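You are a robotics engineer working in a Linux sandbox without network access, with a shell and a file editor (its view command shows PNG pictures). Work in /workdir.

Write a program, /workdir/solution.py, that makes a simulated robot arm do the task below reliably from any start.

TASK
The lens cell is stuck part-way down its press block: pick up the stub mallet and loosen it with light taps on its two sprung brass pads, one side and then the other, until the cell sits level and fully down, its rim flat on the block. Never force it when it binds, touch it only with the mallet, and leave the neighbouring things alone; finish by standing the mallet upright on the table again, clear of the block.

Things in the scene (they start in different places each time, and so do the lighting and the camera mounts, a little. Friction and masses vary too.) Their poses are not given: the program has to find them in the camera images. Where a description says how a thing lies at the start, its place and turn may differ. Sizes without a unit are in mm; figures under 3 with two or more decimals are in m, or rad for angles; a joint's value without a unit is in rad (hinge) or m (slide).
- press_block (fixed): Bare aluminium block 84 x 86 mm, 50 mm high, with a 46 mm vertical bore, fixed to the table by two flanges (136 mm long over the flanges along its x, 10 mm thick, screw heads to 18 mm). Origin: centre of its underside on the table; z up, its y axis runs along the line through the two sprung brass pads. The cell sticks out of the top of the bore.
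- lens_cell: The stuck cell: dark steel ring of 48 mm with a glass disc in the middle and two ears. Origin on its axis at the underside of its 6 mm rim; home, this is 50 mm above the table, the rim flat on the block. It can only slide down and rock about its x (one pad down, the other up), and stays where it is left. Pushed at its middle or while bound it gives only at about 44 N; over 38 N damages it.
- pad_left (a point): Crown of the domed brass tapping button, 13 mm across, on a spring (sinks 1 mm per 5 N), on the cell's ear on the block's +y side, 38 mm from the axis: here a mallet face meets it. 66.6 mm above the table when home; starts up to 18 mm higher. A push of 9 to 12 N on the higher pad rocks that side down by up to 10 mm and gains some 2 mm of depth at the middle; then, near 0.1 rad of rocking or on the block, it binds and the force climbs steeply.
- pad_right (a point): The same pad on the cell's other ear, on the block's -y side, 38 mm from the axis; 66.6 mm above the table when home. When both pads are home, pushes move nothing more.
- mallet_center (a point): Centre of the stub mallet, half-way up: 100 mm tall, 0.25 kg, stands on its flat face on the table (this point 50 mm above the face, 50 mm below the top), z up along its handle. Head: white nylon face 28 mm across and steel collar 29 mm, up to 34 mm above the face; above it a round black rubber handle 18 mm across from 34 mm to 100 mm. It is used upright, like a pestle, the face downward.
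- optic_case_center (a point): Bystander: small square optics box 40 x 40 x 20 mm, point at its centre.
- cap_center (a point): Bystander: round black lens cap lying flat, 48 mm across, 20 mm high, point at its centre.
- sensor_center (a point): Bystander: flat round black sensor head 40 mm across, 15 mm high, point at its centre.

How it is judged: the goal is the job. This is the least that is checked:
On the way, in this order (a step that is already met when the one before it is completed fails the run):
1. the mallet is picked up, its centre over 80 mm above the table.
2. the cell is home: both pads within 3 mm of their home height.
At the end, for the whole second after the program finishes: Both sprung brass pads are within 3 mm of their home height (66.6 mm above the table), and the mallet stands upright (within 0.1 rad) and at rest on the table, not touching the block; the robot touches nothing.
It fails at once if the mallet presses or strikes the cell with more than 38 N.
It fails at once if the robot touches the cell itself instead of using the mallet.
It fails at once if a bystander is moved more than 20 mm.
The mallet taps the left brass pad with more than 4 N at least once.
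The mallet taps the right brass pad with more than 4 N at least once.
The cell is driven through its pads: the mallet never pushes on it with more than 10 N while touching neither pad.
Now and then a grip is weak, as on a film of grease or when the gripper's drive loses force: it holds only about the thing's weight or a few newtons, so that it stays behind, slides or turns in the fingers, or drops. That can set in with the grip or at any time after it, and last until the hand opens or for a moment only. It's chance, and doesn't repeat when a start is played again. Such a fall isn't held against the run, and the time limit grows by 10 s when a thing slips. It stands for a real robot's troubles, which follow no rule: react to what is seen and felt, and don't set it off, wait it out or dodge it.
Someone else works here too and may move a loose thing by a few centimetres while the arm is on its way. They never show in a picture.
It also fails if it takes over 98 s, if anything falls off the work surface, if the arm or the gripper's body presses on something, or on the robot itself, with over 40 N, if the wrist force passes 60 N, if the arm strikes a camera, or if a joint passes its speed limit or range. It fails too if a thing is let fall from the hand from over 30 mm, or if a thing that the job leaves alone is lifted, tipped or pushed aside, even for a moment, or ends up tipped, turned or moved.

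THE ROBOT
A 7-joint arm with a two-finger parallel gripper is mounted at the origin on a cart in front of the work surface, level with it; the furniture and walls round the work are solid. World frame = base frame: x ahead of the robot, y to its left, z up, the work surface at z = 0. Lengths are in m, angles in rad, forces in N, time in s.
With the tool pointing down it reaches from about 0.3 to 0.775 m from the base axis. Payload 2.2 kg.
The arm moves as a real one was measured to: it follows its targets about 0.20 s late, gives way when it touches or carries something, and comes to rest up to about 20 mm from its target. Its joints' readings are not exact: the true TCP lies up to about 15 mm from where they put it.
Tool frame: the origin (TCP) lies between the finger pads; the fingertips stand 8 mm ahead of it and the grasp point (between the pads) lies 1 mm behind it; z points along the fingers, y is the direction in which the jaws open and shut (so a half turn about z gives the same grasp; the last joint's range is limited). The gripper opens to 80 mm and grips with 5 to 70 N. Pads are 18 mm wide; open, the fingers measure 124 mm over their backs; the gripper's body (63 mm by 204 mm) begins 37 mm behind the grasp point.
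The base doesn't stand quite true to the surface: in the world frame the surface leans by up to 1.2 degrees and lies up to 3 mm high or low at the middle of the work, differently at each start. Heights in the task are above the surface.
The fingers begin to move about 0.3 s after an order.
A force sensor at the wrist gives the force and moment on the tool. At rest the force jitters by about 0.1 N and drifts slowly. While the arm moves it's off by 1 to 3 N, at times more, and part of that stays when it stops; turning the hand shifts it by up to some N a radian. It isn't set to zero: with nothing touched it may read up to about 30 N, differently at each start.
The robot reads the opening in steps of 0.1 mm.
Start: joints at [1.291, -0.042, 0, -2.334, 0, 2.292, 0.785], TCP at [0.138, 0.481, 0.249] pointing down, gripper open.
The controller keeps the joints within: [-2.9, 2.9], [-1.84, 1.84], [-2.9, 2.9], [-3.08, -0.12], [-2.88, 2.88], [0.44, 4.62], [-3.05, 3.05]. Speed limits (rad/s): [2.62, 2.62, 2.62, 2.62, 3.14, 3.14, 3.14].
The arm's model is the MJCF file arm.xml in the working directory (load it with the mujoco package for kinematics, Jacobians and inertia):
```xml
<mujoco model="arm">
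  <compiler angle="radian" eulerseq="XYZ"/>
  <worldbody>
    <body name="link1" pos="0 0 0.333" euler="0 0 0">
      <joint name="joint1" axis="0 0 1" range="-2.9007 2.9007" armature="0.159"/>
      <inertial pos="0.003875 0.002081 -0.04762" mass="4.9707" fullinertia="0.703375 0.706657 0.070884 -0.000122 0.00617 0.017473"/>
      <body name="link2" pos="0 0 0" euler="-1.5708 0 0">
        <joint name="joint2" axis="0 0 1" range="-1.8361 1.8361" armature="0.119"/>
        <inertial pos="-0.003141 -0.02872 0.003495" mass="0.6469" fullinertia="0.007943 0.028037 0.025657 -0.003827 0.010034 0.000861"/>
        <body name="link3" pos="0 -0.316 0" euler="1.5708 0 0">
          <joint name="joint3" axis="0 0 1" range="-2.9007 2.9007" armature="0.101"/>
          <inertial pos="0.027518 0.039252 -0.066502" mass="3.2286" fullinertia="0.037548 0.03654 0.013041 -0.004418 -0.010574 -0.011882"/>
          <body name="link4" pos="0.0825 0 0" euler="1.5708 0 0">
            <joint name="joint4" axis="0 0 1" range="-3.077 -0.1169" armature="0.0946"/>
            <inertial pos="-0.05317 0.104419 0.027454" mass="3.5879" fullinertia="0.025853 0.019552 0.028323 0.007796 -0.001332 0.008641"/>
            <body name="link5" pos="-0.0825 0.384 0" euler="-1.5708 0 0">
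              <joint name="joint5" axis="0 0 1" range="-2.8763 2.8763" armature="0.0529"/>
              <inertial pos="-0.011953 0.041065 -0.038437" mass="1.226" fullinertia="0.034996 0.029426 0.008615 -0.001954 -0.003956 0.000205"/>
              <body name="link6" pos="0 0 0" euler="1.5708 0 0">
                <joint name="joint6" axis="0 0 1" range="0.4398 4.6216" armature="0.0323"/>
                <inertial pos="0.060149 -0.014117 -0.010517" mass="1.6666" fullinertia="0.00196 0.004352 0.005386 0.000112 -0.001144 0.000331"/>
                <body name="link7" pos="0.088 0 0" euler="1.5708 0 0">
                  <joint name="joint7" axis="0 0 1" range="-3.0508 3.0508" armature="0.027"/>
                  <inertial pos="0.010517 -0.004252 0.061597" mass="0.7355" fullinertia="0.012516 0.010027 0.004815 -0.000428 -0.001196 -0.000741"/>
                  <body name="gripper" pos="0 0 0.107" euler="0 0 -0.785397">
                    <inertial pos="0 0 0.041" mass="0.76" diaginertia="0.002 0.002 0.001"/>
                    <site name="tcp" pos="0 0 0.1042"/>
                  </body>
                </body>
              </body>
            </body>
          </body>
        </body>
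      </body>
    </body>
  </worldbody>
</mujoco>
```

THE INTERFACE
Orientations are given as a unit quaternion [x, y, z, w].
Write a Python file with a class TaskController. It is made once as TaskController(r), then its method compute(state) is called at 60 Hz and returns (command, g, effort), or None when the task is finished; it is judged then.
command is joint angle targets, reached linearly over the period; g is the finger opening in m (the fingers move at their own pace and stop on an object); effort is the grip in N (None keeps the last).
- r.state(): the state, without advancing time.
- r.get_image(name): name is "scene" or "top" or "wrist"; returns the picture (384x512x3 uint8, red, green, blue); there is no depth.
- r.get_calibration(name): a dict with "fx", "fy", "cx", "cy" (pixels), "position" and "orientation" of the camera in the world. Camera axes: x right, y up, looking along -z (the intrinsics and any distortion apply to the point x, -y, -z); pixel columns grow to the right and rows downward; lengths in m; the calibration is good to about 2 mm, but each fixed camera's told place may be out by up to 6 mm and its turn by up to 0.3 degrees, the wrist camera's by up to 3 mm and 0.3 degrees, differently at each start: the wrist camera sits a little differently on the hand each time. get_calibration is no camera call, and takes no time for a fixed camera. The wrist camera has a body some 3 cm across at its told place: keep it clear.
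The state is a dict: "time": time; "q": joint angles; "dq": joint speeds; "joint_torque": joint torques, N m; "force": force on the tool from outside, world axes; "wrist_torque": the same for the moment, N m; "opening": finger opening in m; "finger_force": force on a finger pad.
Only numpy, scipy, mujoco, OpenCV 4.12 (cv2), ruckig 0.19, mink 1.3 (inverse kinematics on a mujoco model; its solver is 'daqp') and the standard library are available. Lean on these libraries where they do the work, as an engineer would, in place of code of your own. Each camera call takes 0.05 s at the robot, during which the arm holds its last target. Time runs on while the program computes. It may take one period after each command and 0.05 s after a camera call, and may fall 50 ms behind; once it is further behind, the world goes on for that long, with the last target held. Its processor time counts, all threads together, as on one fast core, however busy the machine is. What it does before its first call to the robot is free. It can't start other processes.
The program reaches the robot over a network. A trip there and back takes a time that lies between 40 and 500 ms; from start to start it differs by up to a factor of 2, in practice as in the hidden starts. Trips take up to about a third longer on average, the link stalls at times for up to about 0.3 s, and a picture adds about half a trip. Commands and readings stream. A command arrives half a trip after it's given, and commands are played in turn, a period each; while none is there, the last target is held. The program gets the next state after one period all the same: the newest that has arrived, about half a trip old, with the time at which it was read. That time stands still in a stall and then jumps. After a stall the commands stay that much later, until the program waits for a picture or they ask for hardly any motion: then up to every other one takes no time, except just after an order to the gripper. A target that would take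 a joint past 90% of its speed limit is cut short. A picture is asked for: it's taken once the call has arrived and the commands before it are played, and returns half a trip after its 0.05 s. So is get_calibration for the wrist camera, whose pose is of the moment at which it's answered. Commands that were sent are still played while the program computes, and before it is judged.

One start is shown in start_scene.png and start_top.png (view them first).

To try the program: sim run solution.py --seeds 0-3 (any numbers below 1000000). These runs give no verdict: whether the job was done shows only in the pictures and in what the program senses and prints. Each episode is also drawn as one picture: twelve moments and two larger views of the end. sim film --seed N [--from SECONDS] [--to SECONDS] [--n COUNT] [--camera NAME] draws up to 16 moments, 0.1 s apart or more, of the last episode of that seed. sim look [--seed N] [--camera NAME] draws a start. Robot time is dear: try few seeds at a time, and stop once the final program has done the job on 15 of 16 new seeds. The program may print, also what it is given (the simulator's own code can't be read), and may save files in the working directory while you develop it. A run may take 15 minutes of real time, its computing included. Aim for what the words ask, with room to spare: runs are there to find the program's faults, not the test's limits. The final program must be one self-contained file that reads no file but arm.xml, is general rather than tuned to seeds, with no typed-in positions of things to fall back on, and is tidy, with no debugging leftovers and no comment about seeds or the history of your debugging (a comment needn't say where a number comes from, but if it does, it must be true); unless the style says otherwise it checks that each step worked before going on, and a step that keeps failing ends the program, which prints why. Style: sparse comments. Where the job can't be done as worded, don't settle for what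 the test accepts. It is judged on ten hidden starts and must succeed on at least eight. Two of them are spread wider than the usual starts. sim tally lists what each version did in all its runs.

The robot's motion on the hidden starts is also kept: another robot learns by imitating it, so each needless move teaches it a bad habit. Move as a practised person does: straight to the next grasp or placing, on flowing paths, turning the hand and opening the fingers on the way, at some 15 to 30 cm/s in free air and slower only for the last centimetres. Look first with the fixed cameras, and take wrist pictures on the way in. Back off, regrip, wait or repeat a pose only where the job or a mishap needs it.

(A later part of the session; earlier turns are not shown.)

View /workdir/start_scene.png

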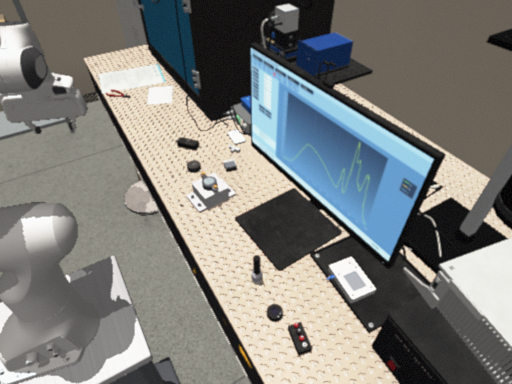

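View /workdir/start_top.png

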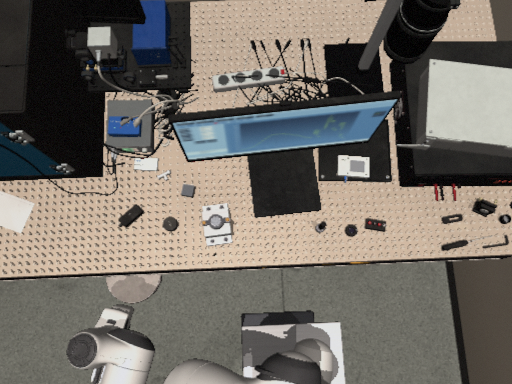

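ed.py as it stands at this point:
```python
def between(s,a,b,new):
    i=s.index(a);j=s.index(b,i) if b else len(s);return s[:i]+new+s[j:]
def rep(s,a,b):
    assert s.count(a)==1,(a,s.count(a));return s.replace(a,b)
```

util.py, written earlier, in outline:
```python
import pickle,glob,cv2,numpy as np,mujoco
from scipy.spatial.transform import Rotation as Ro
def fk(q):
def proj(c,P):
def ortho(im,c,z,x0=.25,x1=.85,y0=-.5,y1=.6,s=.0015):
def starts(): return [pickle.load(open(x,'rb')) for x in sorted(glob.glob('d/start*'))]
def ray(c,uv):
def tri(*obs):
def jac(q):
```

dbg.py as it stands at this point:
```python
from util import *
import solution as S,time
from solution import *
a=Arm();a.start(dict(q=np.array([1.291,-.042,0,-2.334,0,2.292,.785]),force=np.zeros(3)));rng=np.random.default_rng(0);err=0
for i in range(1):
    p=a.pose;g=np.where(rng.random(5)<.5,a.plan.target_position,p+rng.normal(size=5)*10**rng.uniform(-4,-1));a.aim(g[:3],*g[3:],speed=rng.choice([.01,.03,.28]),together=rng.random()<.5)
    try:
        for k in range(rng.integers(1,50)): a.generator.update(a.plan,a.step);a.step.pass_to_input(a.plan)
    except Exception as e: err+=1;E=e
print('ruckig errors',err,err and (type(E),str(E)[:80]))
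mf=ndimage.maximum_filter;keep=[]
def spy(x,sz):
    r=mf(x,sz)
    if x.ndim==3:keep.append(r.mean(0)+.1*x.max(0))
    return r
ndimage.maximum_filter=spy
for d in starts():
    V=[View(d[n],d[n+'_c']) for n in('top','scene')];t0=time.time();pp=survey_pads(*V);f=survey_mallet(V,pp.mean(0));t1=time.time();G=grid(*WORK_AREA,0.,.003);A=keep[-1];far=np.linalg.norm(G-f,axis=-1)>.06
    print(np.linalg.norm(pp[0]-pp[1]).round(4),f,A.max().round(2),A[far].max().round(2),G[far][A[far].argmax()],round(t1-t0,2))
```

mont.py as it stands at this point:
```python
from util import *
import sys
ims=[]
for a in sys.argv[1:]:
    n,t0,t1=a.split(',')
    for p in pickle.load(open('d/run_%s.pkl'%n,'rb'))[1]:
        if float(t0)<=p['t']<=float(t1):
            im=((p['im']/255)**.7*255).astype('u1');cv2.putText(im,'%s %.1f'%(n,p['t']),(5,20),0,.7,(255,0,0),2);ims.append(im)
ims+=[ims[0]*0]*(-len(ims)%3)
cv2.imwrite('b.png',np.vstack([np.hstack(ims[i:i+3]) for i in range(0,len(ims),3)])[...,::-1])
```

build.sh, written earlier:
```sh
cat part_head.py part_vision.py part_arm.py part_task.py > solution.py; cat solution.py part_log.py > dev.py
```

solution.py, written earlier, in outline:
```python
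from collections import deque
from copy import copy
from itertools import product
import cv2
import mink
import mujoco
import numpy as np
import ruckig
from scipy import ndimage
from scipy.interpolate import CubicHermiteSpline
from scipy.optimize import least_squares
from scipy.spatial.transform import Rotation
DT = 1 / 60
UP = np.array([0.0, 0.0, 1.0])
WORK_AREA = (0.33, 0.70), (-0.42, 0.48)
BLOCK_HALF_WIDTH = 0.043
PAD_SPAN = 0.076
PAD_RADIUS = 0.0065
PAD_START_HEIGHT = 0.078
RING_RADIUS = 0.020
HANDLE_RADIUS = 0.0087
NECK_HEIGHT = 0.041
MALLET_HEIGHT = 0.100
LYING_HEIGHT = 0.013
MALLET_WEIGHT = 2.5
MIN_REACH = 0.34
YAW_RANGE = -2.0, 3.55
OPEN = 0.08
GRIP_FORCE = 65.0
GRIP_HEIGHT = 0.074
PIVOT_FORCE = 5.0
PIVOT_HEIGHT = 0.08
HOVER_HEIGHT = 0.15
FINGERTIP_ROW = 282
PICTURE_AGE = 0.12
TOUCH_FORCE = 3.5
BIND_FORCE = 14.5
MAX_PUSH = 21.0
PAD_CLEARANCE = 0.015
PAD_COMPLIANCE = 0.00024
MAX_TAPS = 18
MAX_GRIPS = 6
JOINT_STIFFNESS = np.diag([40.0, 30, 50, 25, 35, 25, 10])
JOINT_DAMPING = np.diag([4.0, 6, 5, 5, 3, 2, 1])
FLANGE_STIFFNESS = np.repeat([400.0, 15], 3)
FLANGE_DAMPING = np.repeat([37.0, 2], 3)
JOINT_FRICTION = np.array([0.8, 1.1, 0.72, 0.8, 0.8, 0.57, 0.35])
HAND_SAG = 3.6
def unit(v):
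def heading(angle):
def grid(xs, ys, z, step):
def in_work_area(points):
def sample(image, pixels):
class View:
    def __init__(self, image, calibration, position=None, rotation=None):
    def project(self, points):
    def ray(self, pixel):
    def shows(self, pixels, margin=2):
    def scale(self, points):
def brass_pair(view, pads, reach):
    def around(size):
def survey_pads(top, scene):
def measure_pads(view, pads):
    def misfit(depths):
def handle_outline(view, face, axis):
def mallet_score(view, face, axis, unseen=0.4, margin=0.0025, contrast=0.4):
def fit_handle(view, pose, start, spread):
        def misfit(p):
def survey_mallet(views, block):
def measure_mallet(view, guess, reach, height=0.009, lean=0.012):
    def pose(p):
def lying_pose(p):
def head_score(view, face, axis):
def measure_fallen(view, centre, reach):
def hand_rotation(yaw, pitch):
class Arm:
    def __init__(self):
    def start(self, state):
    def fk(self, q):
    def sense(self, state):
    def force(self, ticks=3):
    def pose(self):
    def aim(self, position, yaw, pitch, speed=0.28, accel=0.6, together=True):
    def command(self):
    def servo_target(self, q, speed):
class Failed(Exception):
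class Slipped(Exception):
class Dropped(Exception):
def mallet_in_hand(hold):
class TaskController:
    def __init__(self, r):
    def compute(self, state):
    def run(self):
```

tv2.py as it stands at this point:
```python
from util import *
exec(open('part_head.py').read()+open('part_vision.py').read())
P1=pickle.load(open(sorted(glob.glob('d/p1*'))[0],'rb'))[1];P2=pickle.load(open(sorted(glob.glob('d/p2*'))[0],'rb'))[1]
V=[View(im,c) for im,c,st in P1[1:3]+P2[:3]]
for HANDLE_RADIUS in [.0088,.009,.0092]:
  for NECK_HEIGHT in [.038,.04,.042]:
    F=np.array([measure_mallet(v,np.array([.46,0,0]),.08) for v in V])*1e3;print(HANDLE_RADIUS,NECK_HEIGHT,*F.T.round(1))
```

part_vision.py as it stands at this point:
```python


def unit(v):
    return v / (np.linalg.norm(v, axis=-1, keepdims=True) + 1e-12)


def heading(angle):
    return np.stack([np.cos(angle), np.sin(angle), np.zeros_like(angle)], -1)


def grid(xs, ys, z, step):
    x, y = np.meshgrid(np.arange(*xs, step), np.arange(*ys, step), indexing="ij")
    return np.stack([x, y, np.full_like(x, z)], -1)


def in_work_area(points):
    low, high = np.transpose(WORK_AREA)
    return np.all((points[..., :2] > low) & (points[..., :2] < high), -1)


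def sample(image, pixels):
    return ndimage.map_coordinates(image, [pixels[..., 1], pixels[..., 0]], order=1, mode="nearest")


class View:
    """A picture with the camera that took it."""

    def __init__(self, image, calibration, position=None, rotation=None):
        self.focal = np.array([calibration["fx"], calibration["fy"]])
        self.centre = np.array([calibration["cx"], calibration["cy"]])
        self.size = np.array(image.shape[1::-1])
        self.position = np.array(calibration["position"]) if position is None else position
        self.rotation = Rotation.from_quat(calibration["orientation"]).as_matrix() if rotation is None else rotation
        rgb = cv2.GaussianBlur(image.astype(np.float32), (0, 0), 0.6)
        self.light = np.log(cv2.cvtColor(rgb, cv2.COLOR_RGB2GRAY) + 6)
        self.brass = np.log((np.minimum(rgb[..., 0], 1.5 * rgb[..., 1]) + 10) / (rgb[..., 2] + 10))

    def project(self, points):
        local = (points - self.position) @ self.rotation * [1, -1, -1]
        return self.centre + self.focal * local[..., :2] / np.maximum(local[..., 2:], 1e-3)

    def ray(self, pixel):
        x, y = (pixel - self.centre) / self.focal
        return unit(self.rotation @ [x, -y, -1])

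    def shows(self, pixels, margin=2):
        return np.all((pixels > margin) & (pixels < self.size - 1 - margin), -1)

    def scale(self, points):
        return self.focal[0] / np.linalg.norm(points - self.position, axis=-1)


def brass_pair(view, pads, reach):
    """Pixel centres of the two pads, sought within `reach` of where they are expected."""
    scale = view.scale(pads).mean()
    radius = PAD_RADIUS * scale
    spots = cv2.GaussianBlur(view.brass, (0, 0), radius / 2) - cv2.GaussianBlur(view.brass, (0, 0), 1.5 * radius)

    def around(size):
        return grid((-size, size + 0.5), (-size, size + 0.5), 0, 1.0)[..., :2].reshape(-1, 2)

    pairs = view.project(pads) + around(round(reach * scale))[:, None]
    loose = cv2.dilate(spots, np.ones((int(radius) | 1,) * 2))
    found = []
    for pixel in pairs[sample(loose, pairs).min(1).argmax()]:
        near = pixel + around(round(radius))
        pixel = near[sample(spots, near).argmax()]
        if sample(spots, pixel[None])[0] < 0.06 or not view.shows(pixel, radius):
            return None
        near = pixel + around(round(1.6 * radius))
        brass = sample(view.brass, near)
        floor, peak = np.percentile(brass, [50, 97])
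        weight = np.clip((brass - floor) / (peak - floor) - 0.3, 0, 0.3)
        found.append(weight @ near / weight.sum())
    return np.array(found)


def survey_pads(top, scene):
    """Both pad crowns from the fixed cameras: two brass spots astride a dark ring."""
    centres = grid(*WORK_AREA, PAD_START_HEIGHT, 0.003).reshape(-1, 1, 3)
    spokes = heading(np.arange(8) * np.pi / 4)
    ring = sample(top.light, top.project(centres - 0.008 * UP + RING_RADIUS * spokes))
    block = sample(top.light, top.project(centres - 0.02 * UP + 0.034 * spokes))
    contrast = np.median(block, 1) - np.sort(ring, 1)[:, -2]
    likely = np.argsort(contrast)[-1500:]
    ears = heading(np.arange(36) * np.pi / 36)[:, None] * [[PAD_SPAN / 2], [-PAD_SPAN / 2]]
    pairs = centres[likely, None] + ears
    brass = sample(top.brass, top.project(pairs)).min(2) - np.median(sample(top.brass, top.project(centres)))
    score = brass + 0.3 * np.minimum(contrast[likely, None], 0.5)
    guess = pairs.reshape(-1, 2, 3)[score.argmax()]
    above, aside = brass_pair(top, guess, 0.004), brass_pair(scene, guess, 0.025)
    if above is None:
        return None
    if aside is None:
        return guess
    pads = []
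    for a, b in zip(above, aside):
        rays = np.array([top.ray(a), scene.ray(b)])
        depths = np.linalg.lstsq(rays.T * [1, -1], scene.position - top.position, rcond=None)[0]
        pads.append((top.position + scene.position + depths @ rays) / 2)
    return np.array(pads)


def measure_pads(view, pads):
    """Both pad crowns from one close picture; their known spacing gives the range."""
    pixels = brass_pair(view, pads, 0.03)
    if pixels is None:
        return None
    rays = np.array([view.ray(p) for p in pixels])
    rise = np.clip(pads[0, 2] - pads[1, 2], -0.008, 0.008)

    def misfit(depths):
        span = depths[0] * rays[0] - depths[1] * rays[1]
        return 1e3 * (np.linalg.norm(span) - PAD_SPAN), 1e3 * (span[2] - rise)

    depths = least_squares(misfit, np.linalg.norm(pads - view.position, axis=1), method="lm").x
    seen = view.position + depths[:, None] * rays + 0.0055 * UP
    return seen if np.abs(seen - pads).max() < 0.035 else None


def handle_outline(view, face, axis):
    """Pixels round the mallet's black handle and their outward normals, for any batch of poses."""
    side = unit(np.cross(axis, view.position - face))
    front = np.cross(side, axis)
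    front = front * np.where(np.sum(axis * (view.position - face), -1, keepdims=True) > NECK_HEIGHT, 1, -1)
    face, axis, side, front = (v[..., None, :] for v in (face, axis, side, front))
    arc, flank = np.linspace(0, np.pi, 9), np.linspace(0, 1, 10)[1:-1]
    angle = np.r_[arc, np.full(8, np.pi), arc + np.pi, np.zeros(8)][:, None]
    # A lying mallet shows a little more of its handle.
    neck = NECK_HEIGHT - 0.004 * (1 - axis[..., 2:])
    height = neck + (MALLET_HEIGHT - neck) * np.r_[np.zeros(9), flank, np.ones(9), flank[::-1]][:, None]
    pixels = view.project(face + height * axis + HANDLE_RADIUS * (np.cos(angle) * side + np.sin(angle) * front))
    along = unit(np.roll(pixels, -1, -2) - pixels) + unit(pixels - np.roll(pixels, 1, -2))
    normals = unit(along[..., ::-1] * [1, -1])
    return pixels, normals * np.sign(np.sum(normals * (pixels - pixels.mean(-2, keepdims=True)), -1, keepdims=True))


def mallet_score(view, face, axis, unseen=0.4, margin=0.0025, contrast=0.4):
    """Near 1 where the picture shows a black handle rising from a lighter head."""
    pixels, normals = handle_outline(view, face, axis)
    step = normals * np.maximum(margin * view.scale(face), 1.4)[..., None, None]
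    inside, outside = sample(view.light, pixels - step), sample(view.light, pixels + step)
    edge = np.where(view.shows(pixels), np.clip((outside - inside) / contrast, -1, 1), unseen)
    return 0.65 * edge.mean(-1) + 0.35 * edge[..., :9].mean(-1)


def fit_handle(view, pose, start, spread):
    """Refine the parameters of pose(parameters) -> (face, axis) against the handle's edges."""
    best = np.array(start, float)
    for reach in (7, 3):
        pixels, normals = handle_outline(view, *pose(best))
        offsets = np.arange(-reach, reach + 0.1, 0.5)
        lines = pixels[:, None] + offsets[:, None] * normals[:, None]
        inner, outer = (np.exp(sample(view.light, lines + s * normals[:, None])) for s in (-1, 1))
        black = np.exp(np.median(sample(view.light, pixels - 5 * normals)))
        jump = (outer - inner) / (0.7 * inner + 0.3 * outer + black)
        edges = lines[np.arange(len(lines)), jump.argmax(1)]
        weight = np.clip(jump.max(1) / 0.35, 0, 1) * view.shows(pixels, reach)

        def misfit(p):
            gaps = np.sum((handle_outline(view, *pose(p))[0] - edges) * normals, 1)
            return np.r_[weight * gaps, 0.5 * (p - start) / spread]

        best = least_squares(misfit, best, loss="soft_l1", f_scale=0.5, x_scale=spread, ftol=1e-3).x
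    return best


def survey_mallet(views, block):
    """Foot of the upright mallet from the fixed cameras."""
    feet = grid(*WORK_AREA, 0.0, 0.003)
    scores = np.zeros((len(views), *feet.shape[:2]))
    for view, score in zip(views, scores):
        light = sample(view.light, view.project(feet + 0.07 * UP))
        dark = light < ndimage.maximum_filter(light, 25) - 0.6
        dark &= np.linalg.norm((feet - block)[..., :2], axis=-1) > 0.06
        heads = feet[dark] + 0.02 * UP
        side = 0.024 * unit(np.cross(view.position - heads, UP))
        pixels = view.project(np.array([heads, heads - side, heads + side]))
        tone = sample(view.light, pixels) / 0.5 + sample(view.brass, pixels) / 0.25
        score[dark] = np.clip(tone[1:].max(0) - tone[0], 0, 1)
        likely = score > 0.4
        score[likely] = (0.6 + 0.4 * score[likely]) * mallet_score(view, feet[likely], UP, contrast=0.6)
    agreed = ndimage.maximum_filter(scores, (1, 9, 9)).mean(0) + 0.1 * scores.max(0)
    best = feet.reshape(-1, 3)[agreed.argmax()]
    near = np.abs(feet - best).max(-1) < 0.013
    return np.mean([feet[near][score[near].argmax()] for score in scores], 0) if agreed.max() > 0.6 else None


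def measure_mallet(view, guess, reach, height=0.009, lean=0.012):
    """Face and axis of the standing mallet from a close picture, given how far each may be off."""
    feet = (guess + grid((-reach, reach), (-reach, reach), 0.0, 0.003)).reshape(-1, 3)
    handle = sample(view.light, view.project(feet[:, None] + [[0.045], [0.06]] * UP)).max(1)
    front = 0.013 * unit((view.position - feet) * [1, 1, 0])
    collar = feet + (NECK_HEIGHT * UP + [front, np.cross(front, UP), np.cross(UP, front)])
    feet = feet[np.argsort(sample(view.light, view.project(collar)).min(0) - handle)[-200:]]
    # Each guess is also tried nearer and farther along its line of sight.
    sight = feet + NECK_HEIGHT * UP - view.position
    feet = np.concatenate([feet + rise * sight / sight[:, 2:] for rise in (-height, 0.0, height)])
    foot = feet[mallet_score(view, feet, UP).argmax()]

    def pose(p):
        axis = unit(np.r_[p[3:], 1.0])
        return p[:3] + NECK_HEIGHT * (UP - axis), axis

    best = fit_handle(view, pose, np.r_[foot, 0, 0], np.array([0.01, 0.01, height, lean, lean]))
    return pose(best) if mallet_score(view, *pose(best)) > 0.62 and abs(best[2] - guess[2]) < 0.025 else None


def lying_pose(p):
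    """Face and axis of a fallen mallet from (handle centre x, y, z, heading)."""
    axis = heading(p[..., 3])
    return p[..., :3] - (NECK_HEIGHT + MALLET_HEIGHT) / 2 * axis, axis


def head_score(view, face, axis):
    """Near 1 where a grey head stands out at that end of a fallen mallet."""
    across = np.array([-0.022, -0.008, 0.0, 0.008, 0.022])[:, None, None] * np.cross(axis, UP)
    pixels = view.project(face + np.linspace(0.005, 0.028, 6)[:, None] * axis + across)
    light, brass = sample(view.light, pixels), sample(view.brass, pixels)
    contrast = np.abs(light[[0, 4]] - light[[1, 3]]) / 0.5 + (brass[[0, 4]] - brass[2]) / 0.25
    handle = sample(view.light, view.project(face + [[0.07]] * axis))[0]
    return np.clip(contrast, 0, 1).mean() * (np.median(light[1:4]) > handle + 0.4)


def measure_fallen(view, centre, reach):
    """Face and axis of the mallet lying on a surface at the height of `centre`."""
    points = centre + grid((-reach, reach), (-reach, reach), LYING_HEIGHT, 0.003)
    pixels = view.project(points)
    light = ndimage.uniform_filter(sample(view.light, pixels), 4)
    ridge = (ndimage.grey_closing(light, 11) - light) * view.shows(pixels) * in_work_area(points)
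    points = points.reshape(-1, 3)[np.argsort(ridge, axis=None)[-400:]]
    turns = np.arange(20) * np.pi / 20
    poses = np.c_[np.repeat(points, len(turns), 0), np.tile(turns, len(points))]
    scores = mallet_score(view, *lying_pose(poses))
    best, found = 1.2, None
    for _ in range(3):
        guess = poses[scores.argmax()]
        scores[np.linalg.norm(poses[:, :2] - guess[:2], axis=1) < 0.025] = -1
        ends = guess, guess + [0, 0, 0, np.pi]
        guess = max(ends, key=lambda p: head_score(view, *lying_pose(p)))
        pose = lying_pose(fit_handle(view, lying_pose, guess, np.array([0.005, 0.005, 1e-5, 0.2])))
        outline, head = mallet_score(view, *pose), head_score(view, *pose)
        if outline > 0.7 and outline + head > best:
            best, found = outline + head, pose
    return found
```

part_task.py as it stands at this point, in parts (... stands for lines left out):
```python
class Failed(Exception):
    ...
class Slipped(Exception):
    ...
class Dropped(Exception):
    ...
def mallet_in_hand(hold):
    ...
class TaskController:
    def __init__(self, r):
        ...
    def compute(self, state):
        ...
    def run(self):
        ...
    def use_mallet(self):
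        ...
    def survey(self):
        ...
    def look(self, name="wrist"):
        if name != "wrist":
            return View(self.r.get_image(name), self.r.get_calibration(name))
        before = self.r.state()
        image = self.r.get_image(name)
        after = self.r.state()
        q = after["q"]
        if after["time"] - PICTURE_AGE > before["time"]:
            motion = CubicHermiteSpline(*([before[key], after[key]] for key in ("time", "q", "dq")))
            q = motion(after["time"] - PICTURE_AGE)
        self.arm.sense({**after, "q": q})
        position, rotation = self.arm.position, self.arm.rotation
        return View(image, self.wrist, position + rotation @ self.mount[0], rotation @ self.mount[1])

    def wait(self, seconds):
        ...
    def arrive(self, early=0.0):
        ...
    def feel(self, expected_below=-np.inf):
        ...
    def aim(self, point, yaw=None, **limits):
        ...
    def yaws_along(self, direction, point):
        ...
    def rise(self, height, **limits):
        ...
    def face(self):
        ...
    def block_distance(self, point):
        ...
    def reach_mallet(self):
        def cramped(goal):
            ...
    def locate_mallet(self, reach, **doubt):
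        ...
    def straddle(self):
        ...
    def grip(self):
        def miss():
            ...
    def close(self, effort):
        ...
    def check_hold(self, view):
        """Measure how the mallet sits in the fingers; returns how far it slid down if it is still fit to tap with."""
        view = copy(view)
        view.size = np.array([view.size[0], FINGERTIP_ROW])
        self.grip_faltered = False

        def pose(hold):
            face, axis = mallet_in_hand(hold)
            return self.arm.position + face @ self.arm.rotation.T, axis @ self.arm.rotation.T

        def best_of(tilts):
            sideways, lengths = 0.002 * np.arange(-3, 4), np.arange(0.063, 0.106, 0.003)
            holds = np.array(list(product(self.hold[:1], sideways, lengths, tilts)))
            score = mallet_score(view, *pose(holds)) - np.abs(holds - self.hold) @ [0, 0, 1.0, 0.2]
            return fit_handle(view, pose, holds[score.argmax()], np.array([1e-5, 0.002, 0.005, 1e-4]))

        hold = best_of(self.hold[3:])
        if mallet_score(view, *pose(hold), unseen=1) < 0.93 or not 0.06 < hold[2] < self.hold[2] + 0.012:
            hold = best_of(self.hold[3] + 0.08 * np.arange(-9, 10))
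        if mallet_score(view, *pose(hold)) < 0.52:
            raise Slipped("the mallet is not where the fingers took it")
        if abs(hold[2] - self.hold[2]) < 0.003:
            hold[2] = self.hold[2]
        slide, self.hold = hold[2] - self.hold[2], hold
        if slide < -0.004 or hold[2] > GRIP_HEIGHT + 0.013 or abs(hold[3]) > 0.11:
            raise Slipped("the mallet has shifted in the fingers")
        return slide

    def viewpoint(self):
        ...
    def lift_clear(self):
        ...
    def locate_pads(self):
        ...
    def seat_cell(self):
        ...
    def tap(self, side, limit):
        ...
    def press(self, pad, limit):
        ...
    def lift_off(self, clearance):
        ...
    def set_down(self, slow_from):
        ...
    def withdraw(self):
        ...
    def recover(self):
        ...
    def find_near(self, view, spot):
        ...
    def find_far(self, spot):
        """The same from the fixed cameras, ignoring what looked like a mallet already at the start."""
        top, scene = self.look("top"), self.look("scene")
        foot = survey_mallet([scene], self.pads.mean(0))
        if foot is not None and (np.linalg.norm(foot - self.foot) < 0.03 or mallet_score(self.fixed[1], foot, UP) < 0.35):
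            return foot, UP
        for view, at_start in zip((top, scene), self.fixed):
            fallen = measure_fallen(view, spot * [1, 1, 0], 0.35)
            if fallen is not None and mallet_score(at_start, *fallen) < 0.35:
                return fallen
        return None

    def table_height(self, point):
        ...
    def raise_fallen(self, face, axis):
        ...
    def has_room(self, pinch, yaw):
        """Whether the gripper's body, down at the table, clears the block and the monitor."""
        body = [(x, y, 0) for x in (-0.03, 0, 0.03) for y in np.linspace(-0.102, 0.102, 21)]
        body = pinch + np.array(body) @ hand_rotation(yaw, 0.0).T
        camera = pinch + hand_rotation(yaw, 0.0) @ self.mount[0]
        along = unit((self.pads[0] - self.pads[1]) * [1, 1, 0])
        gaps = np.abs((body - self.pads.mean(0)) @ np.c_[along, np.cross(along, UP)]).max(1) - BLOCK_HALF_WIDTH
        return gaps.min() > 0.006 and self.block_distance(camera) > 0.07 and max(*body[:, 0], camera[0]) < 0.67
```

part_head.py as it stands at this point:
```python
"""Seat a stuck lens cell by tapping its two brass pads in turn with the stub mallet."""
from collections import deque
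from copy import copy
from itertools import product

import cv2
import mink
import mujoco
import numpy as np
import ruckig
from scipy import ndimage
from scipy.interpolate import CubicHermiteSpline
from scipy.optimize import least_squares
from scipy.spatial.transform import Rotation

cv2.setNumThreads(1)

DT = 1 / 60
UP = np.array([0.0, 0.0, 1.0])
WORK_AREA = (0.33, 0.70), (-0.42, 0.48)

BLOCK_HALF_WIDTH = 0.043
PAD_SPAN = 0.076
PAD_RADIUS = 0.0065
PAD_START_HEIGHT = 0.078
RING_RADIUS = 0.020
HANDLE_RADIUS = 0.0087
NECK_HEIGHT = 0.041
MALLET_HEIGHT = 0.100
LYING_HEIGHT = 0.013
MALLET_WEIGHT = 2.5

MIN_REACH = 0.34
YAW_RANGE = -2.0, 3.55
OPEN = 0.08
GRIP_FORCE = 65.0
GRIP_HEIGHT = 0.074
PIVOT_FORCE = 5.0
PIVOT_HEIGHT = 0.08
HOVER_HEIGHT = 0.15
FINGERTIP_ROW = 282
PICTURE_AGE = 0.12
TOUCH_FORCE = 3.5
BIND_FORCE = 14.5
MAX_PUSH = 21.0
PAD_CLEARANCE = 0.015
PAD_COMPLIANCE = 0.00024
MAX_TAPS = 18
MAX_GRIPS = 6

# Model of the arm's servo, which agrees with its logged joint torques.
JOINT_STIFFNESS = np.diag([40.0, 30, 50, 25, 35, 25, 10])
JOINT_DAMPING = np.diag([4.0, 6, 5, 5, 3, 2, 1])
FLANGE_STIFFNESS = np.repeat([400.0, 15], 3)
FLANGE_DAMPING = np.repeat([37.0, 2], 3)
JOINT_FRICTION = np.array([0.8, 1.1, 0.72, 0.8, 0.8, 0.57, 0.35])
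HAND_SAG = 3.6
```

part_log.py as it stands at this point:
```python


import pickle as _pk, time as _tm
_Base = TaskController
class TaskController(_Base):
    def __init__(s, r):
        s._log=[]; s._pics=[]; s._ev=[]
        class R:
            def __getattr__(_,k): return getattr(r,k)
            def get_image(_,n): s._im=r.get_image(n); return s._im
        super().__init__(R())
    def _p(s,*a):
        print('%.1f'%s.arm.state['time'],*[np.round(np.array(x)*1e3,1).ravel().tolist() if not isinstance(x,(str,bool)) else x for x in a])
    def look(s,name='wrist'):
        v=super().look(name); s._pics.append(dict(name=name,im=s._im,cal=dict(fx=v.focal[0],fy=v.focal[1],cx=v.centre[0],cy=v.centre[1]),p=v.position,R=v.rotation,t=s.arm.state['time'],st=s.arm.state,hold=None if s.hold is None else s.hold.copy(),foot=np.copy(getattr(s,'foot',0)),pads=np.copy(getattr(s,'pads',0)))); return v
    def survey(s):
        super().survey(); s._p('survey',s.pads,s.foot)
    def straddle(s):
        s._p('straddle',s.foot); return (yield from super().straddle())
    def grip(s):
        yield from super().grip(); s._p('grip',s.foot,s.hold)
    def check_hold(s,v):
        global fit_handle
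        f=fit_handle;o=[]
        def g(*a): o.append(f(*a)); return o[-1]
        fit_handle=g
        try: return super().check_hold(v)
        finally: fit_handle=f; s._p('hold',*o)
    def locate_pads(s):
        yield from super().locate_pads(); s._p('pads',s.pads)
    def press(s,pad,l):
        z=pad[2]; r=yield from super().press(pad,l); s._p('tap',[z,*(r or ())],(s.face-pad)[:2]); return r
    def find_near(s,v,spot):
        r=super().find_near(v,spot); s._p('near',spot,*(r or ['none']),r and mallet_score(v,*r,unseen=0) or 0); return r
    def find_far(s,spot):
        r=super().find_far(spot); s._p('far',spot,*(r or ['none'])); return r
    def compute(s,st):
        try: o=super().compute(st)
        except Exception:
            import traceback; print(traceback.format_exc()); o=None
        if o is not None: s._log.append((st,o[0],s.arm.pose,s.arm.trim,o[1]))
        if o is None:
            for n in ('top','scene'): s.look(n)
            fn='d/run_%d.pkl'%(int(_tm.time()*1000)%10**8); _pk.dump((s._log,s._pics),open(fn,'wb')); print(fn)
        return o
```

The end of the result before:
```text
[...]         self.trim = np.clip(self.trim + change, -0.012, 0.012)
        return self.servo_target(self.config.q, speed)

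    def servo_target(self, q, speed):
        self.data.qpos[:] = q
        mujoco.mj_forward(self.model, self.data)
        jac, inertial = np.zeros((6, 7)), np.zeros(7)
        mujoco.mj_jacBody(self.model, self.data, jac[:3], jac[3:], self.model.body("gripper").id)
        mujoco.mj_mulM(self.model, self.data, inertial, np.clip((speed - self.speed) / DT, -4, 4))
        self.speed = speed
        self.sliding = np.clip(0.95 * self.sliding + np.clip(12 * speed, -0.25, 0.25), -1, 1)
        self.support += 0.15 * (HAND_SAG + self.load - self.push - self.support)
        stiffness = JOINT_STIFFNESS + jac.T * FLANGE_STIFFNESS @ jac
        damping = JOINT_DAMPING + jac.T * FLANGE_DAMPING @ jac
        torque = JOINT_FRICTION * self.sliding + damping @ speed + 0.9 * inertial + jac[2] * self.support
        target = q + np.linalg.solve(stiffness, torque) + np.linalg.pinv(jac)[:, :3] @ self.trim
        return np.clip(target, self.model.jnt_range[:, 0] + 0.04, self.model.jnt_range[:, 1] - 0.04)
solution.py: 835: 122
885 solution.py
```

```bash
cd /workdir; python - <<'E'
from ed import *
s=open('part_vision.py').read()
s=rep(s,"        rgb = cv2.Gauss","        self.jaws = -np.inf, np.inf\n        rgb = cv2.Gauss")
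s=rep(s,"        return np.all((pixels > margin) & (pixels < self.size - 1 - margin), -1)",'''        column, row = pixels[..., 0], pixels[..., 1]
        on_finger = (row > FINGERTIP_ROW - margin) & ((column < self.jaws[0]) | (column > self.jaws[1]))
        return np.all((pixels > margin) & (pixels < self.size - 1 - margin), -1) & ~on_finger''')
s=rep(s,'''    handle = sample(view.light, view.project(feet[:, None]''','''    feet = feet[view.shows(view.project(feet + NECK_HEIGHT * UP)) & in_work_area(feet)]
    if not len(feet):
        return None
    handle = sample(view.light, view.project(feet[:, None]''')
s=rep(s,"    return pose(best) if mallet_score(view, *pose(best)) > 0.62 and abs(best[2] - guess[2]) < 0.025 else None",'''    plausible = abs(best[2] - guess[2]) < 0.028 and np.linalg.norm(best[3:]) < 0.06 + 2 * lean
    return pose(best) if plausible and mallet_score(view, *pose(best)) > 0.62 else None''')
open('part_vision.py','w').write(s)
s=open('part_task.py').read()
s=rep(s,'''        view = copy(view)
        view.size = np.array([view.size[0], FINGERTIP_ROW])
''','')
s=rep(s,'''        return View(image, self.wrist, position + rotation @ self.mount[0], rotation @ self.mount[1])
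''','''        view = View(image, self.wrist, position + rotation @ self.mount[0], rotation @ self.mount[1])
        gap = (min(before["opening"], after["opening"]) / 2 - 0.01) * rotation[:, 1]
        view.jaws = view.project(position + [-gap, gap])[:, 0]
        return view
''')
s=rep(s,'''        if foot is not None and (np.linalg.norm(foot - self.foot) < 0.03 or mallet_score(self.fixed[1], foot, UP) < 0.35):
            return foot, UP
''','''        if foot is not None:
            is_new = mallet_score(scene, foot, UP) > mallet_score(self.fixed[1], foot, UP) + 0.3
            if is_new or np.linalg.norm(foot - self.foot) < 0.03:
                return foot, UP
''')
s=rep(s,"camera[0]) < 0.67","camera[0]) < 0.68")
open('part_task.py','w').write(s)
s=open('part_head.py').read()
s=rep(s,"from copy import copy\n","")
s=rep(s,"(0.33, 0.70)","(0.32, 0.66)")
open('part_head.py','w').write(s)
E
sh build.sh; cat > dbg.py <<'E'
from util import *
import solution as S,sys
from solution import *
Rm=np.array([[-0.0005,0.9516,0.3072],[1,0.0003,0.0007],[0.0006,0.3072,-0.9516]])
def V(p):
    v=View(p['im'],p['cal'],p['p'],p['R']);R=p['R']@Rm.T;pos=p['p']-R@[0.0655,0.0231,-0.0851];g=(p['st']['opening']/2-.01)*R[:,1];v.jaws=v.project(pos+[-g,g])[:,0];return v
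if __name__=='__main__':
  c=TaskController(None);hs=S.head_score
  def spy(v,f,a): r=hs(v,f,a);print('     ',f,a,r,mallet_score(v,f,a));return r
  for n,a,b in [(22496047,10,16),(22300009,11,15),(22388943,13,28),(22354662,10,12)]:
    for p in pickle.load(open('d/run_%d.pkl'%n,'rb'))[1]:
      if p['name']=='wrist' and a<p['t']<b:
        S.head_score=spy if n==22496047 else hs
        c.pads=p['pads'];c.foot=p['foot'];v=V(p);r=c.find_near(v,p['p']+[.065,-.023,0]);print(n,p['t'],r,r and mallet_score(v,*r,unseen=0))
E
python dbg.py; python mont.py 22496047,11,11.1 22496047,15,16 22300009,13,15 22388943,15,22 22354662,11,11.6
```

View /workdir/b.png

```text
      [ 0.5381 -0.2923  0.0232] [-0.7071  0.7071  0.    ] 0.13980587 0.90777946
      [ 0.4384 -0.1926  0.0232] [ 0.7071 -0.7071  0.    ] 0.9474817 0.34049293
      [ 0.4378 -0.1958  0.0232] [ 0.7248 -0.6889  0.    ] 0.9492772 0.5059828
      [ 0.4442 -0.3781  0.0232] [0.1564 0.9877 0.    ] 0.0 0.78994566
      [ 0.4663 -0.2389  0.0232] [-0.1564 -0.9877  0.    ] 0.47207186 0.41664952
      [ 0.4646 -0.2426  0.0232] [-0.1679 -0.9858  0.    ] 0.35041544 0.7083005
      [ 0.3472 -0.2179  0.0232] [0.809  0.5878 0.    ] 0.20900173 0.68511343
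      [ 0.4613 -0.1351  0.0232] [-0.809  -0.5878  0.    ] 0.15244396 -0.058866378
      [ 0.3492 -0.2207  0.0232] [0.7764 0.6302 0.    ] 0.13909836 0.6482013
22496047 10.9667 (array([ 0.437 , -0.2168,  0.0298]), array([-0.0024,  0.0074,  1.    ])) 0.7216141
      [ 0.4884 -0.1233  0.013 ] [1. 0. 0.] 0.1597563 0.6882628
      [ 0.6294 -0.1233  0.013 ] [-1.  0.  0.] 0.0 -0.0028810538
      [ 0.4892 -0.1216  0.013 ] [ 0.9991 -0.0432  0.    ] 0.08873904 0.6021544
      [0.5179 0.0799 0.013 ] [-0.9511  0.309   0.    ] 0.8757977 0.6167778
      [0.3838 0.1235 0.013 ] [ 0.9511 -0.309   0.    ] 0.7218912 0.4053704
      [0.5196 0.0841 0.013 ] [-0.969   0.2469  0.    ] 0.77066475 0.5951135
      [0.4741 0.0466 0.013 ] [0.309  0.9511 0.    ] 0.0 0.528921
      [0.5177 0.1807 0.013 ] [-0.309  -0.9511  0.    ] 0.0 0.52104473
      [0.4779 0.0464 0.013 ] [0.2642 0.9645 0.    ] 0.0 0.5391871
22496047 12.9917 (array([ 0.504 ,  0.139 , -0.0071]), array([0.0053, 0.0004, 1.    ])) 0.53833985
      [ 0.5388 -0.2937  0.0232] [-0.7071  0.7071  0.    ] 0.070471644 0.9524071
      [ 0.4391 -0.194   0.0232] [ 0.7071 -0.7071  0.    ] 0.9811681 0.6284822
      [ 0.4375 -0.1967  0.0232] [ 0.7245 -0.6893  0.    ] 0.9237934 0.5994501
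      [ 0.442  -0.3795  0.0232] [0.1564 0.9877 0.    ] 0.12260262 0.8176793
      [ 0.464  -0.2402  0.0232] [-0.1564 -0.9877  0.    ] 0.52713495 0.7694425
      [ 0.4651 -0.2434  0.0232] [-0.181  -0.9835  0.    ] 0.30665243 0.78257036
      [ 0.3479 -0.2193  0.0232] [0.809  0.5878 0.    ] 0.3019685 0.690569
      [ 0.462  -0.1364  0.0232] [-0.809  -0.5878  0.    ] 0.15187967 0.018125005
      [ 0.3485 -0.221   0.0232] [0.7876 0.6162 0.    ] 0.37457052 0.66198754
22496047 15.45 (array([ 0.4005, -0.1953,  0.0272]), array([-0.0239, -0.0015,  0.9997])) 0.75821006
22300009 11.4917 None None
22300009 13.1917 (array([0.5645, 0.1813, 0.0204]), array([ 0.9804, -0.197 ,  0.    ])) 0.7662449
22300009 14.575 None None
22388943 13.575 None None
22388943 15.45 (array([0.511 , 0.1619, 0.013 ]), array([ 0.9206, -0.3904,  0.    ])) 0.8070838
22388943 21.95 None None
22388943 23.2583 None None
22388943 25.05 None None
22388943 26.3583 None None
22388943 27.3417 None None
22354662 10.1667 (array([0.5516, 0.1257, 0.013 ]), array([0.3403, 0.9403, 0.    ])) 0.83164823
22354662 11.5083 (array([0.5441, 0.1276, 0.013 ]), array([0.3674, 0.93  , 0.    ])) 0.8619307
```

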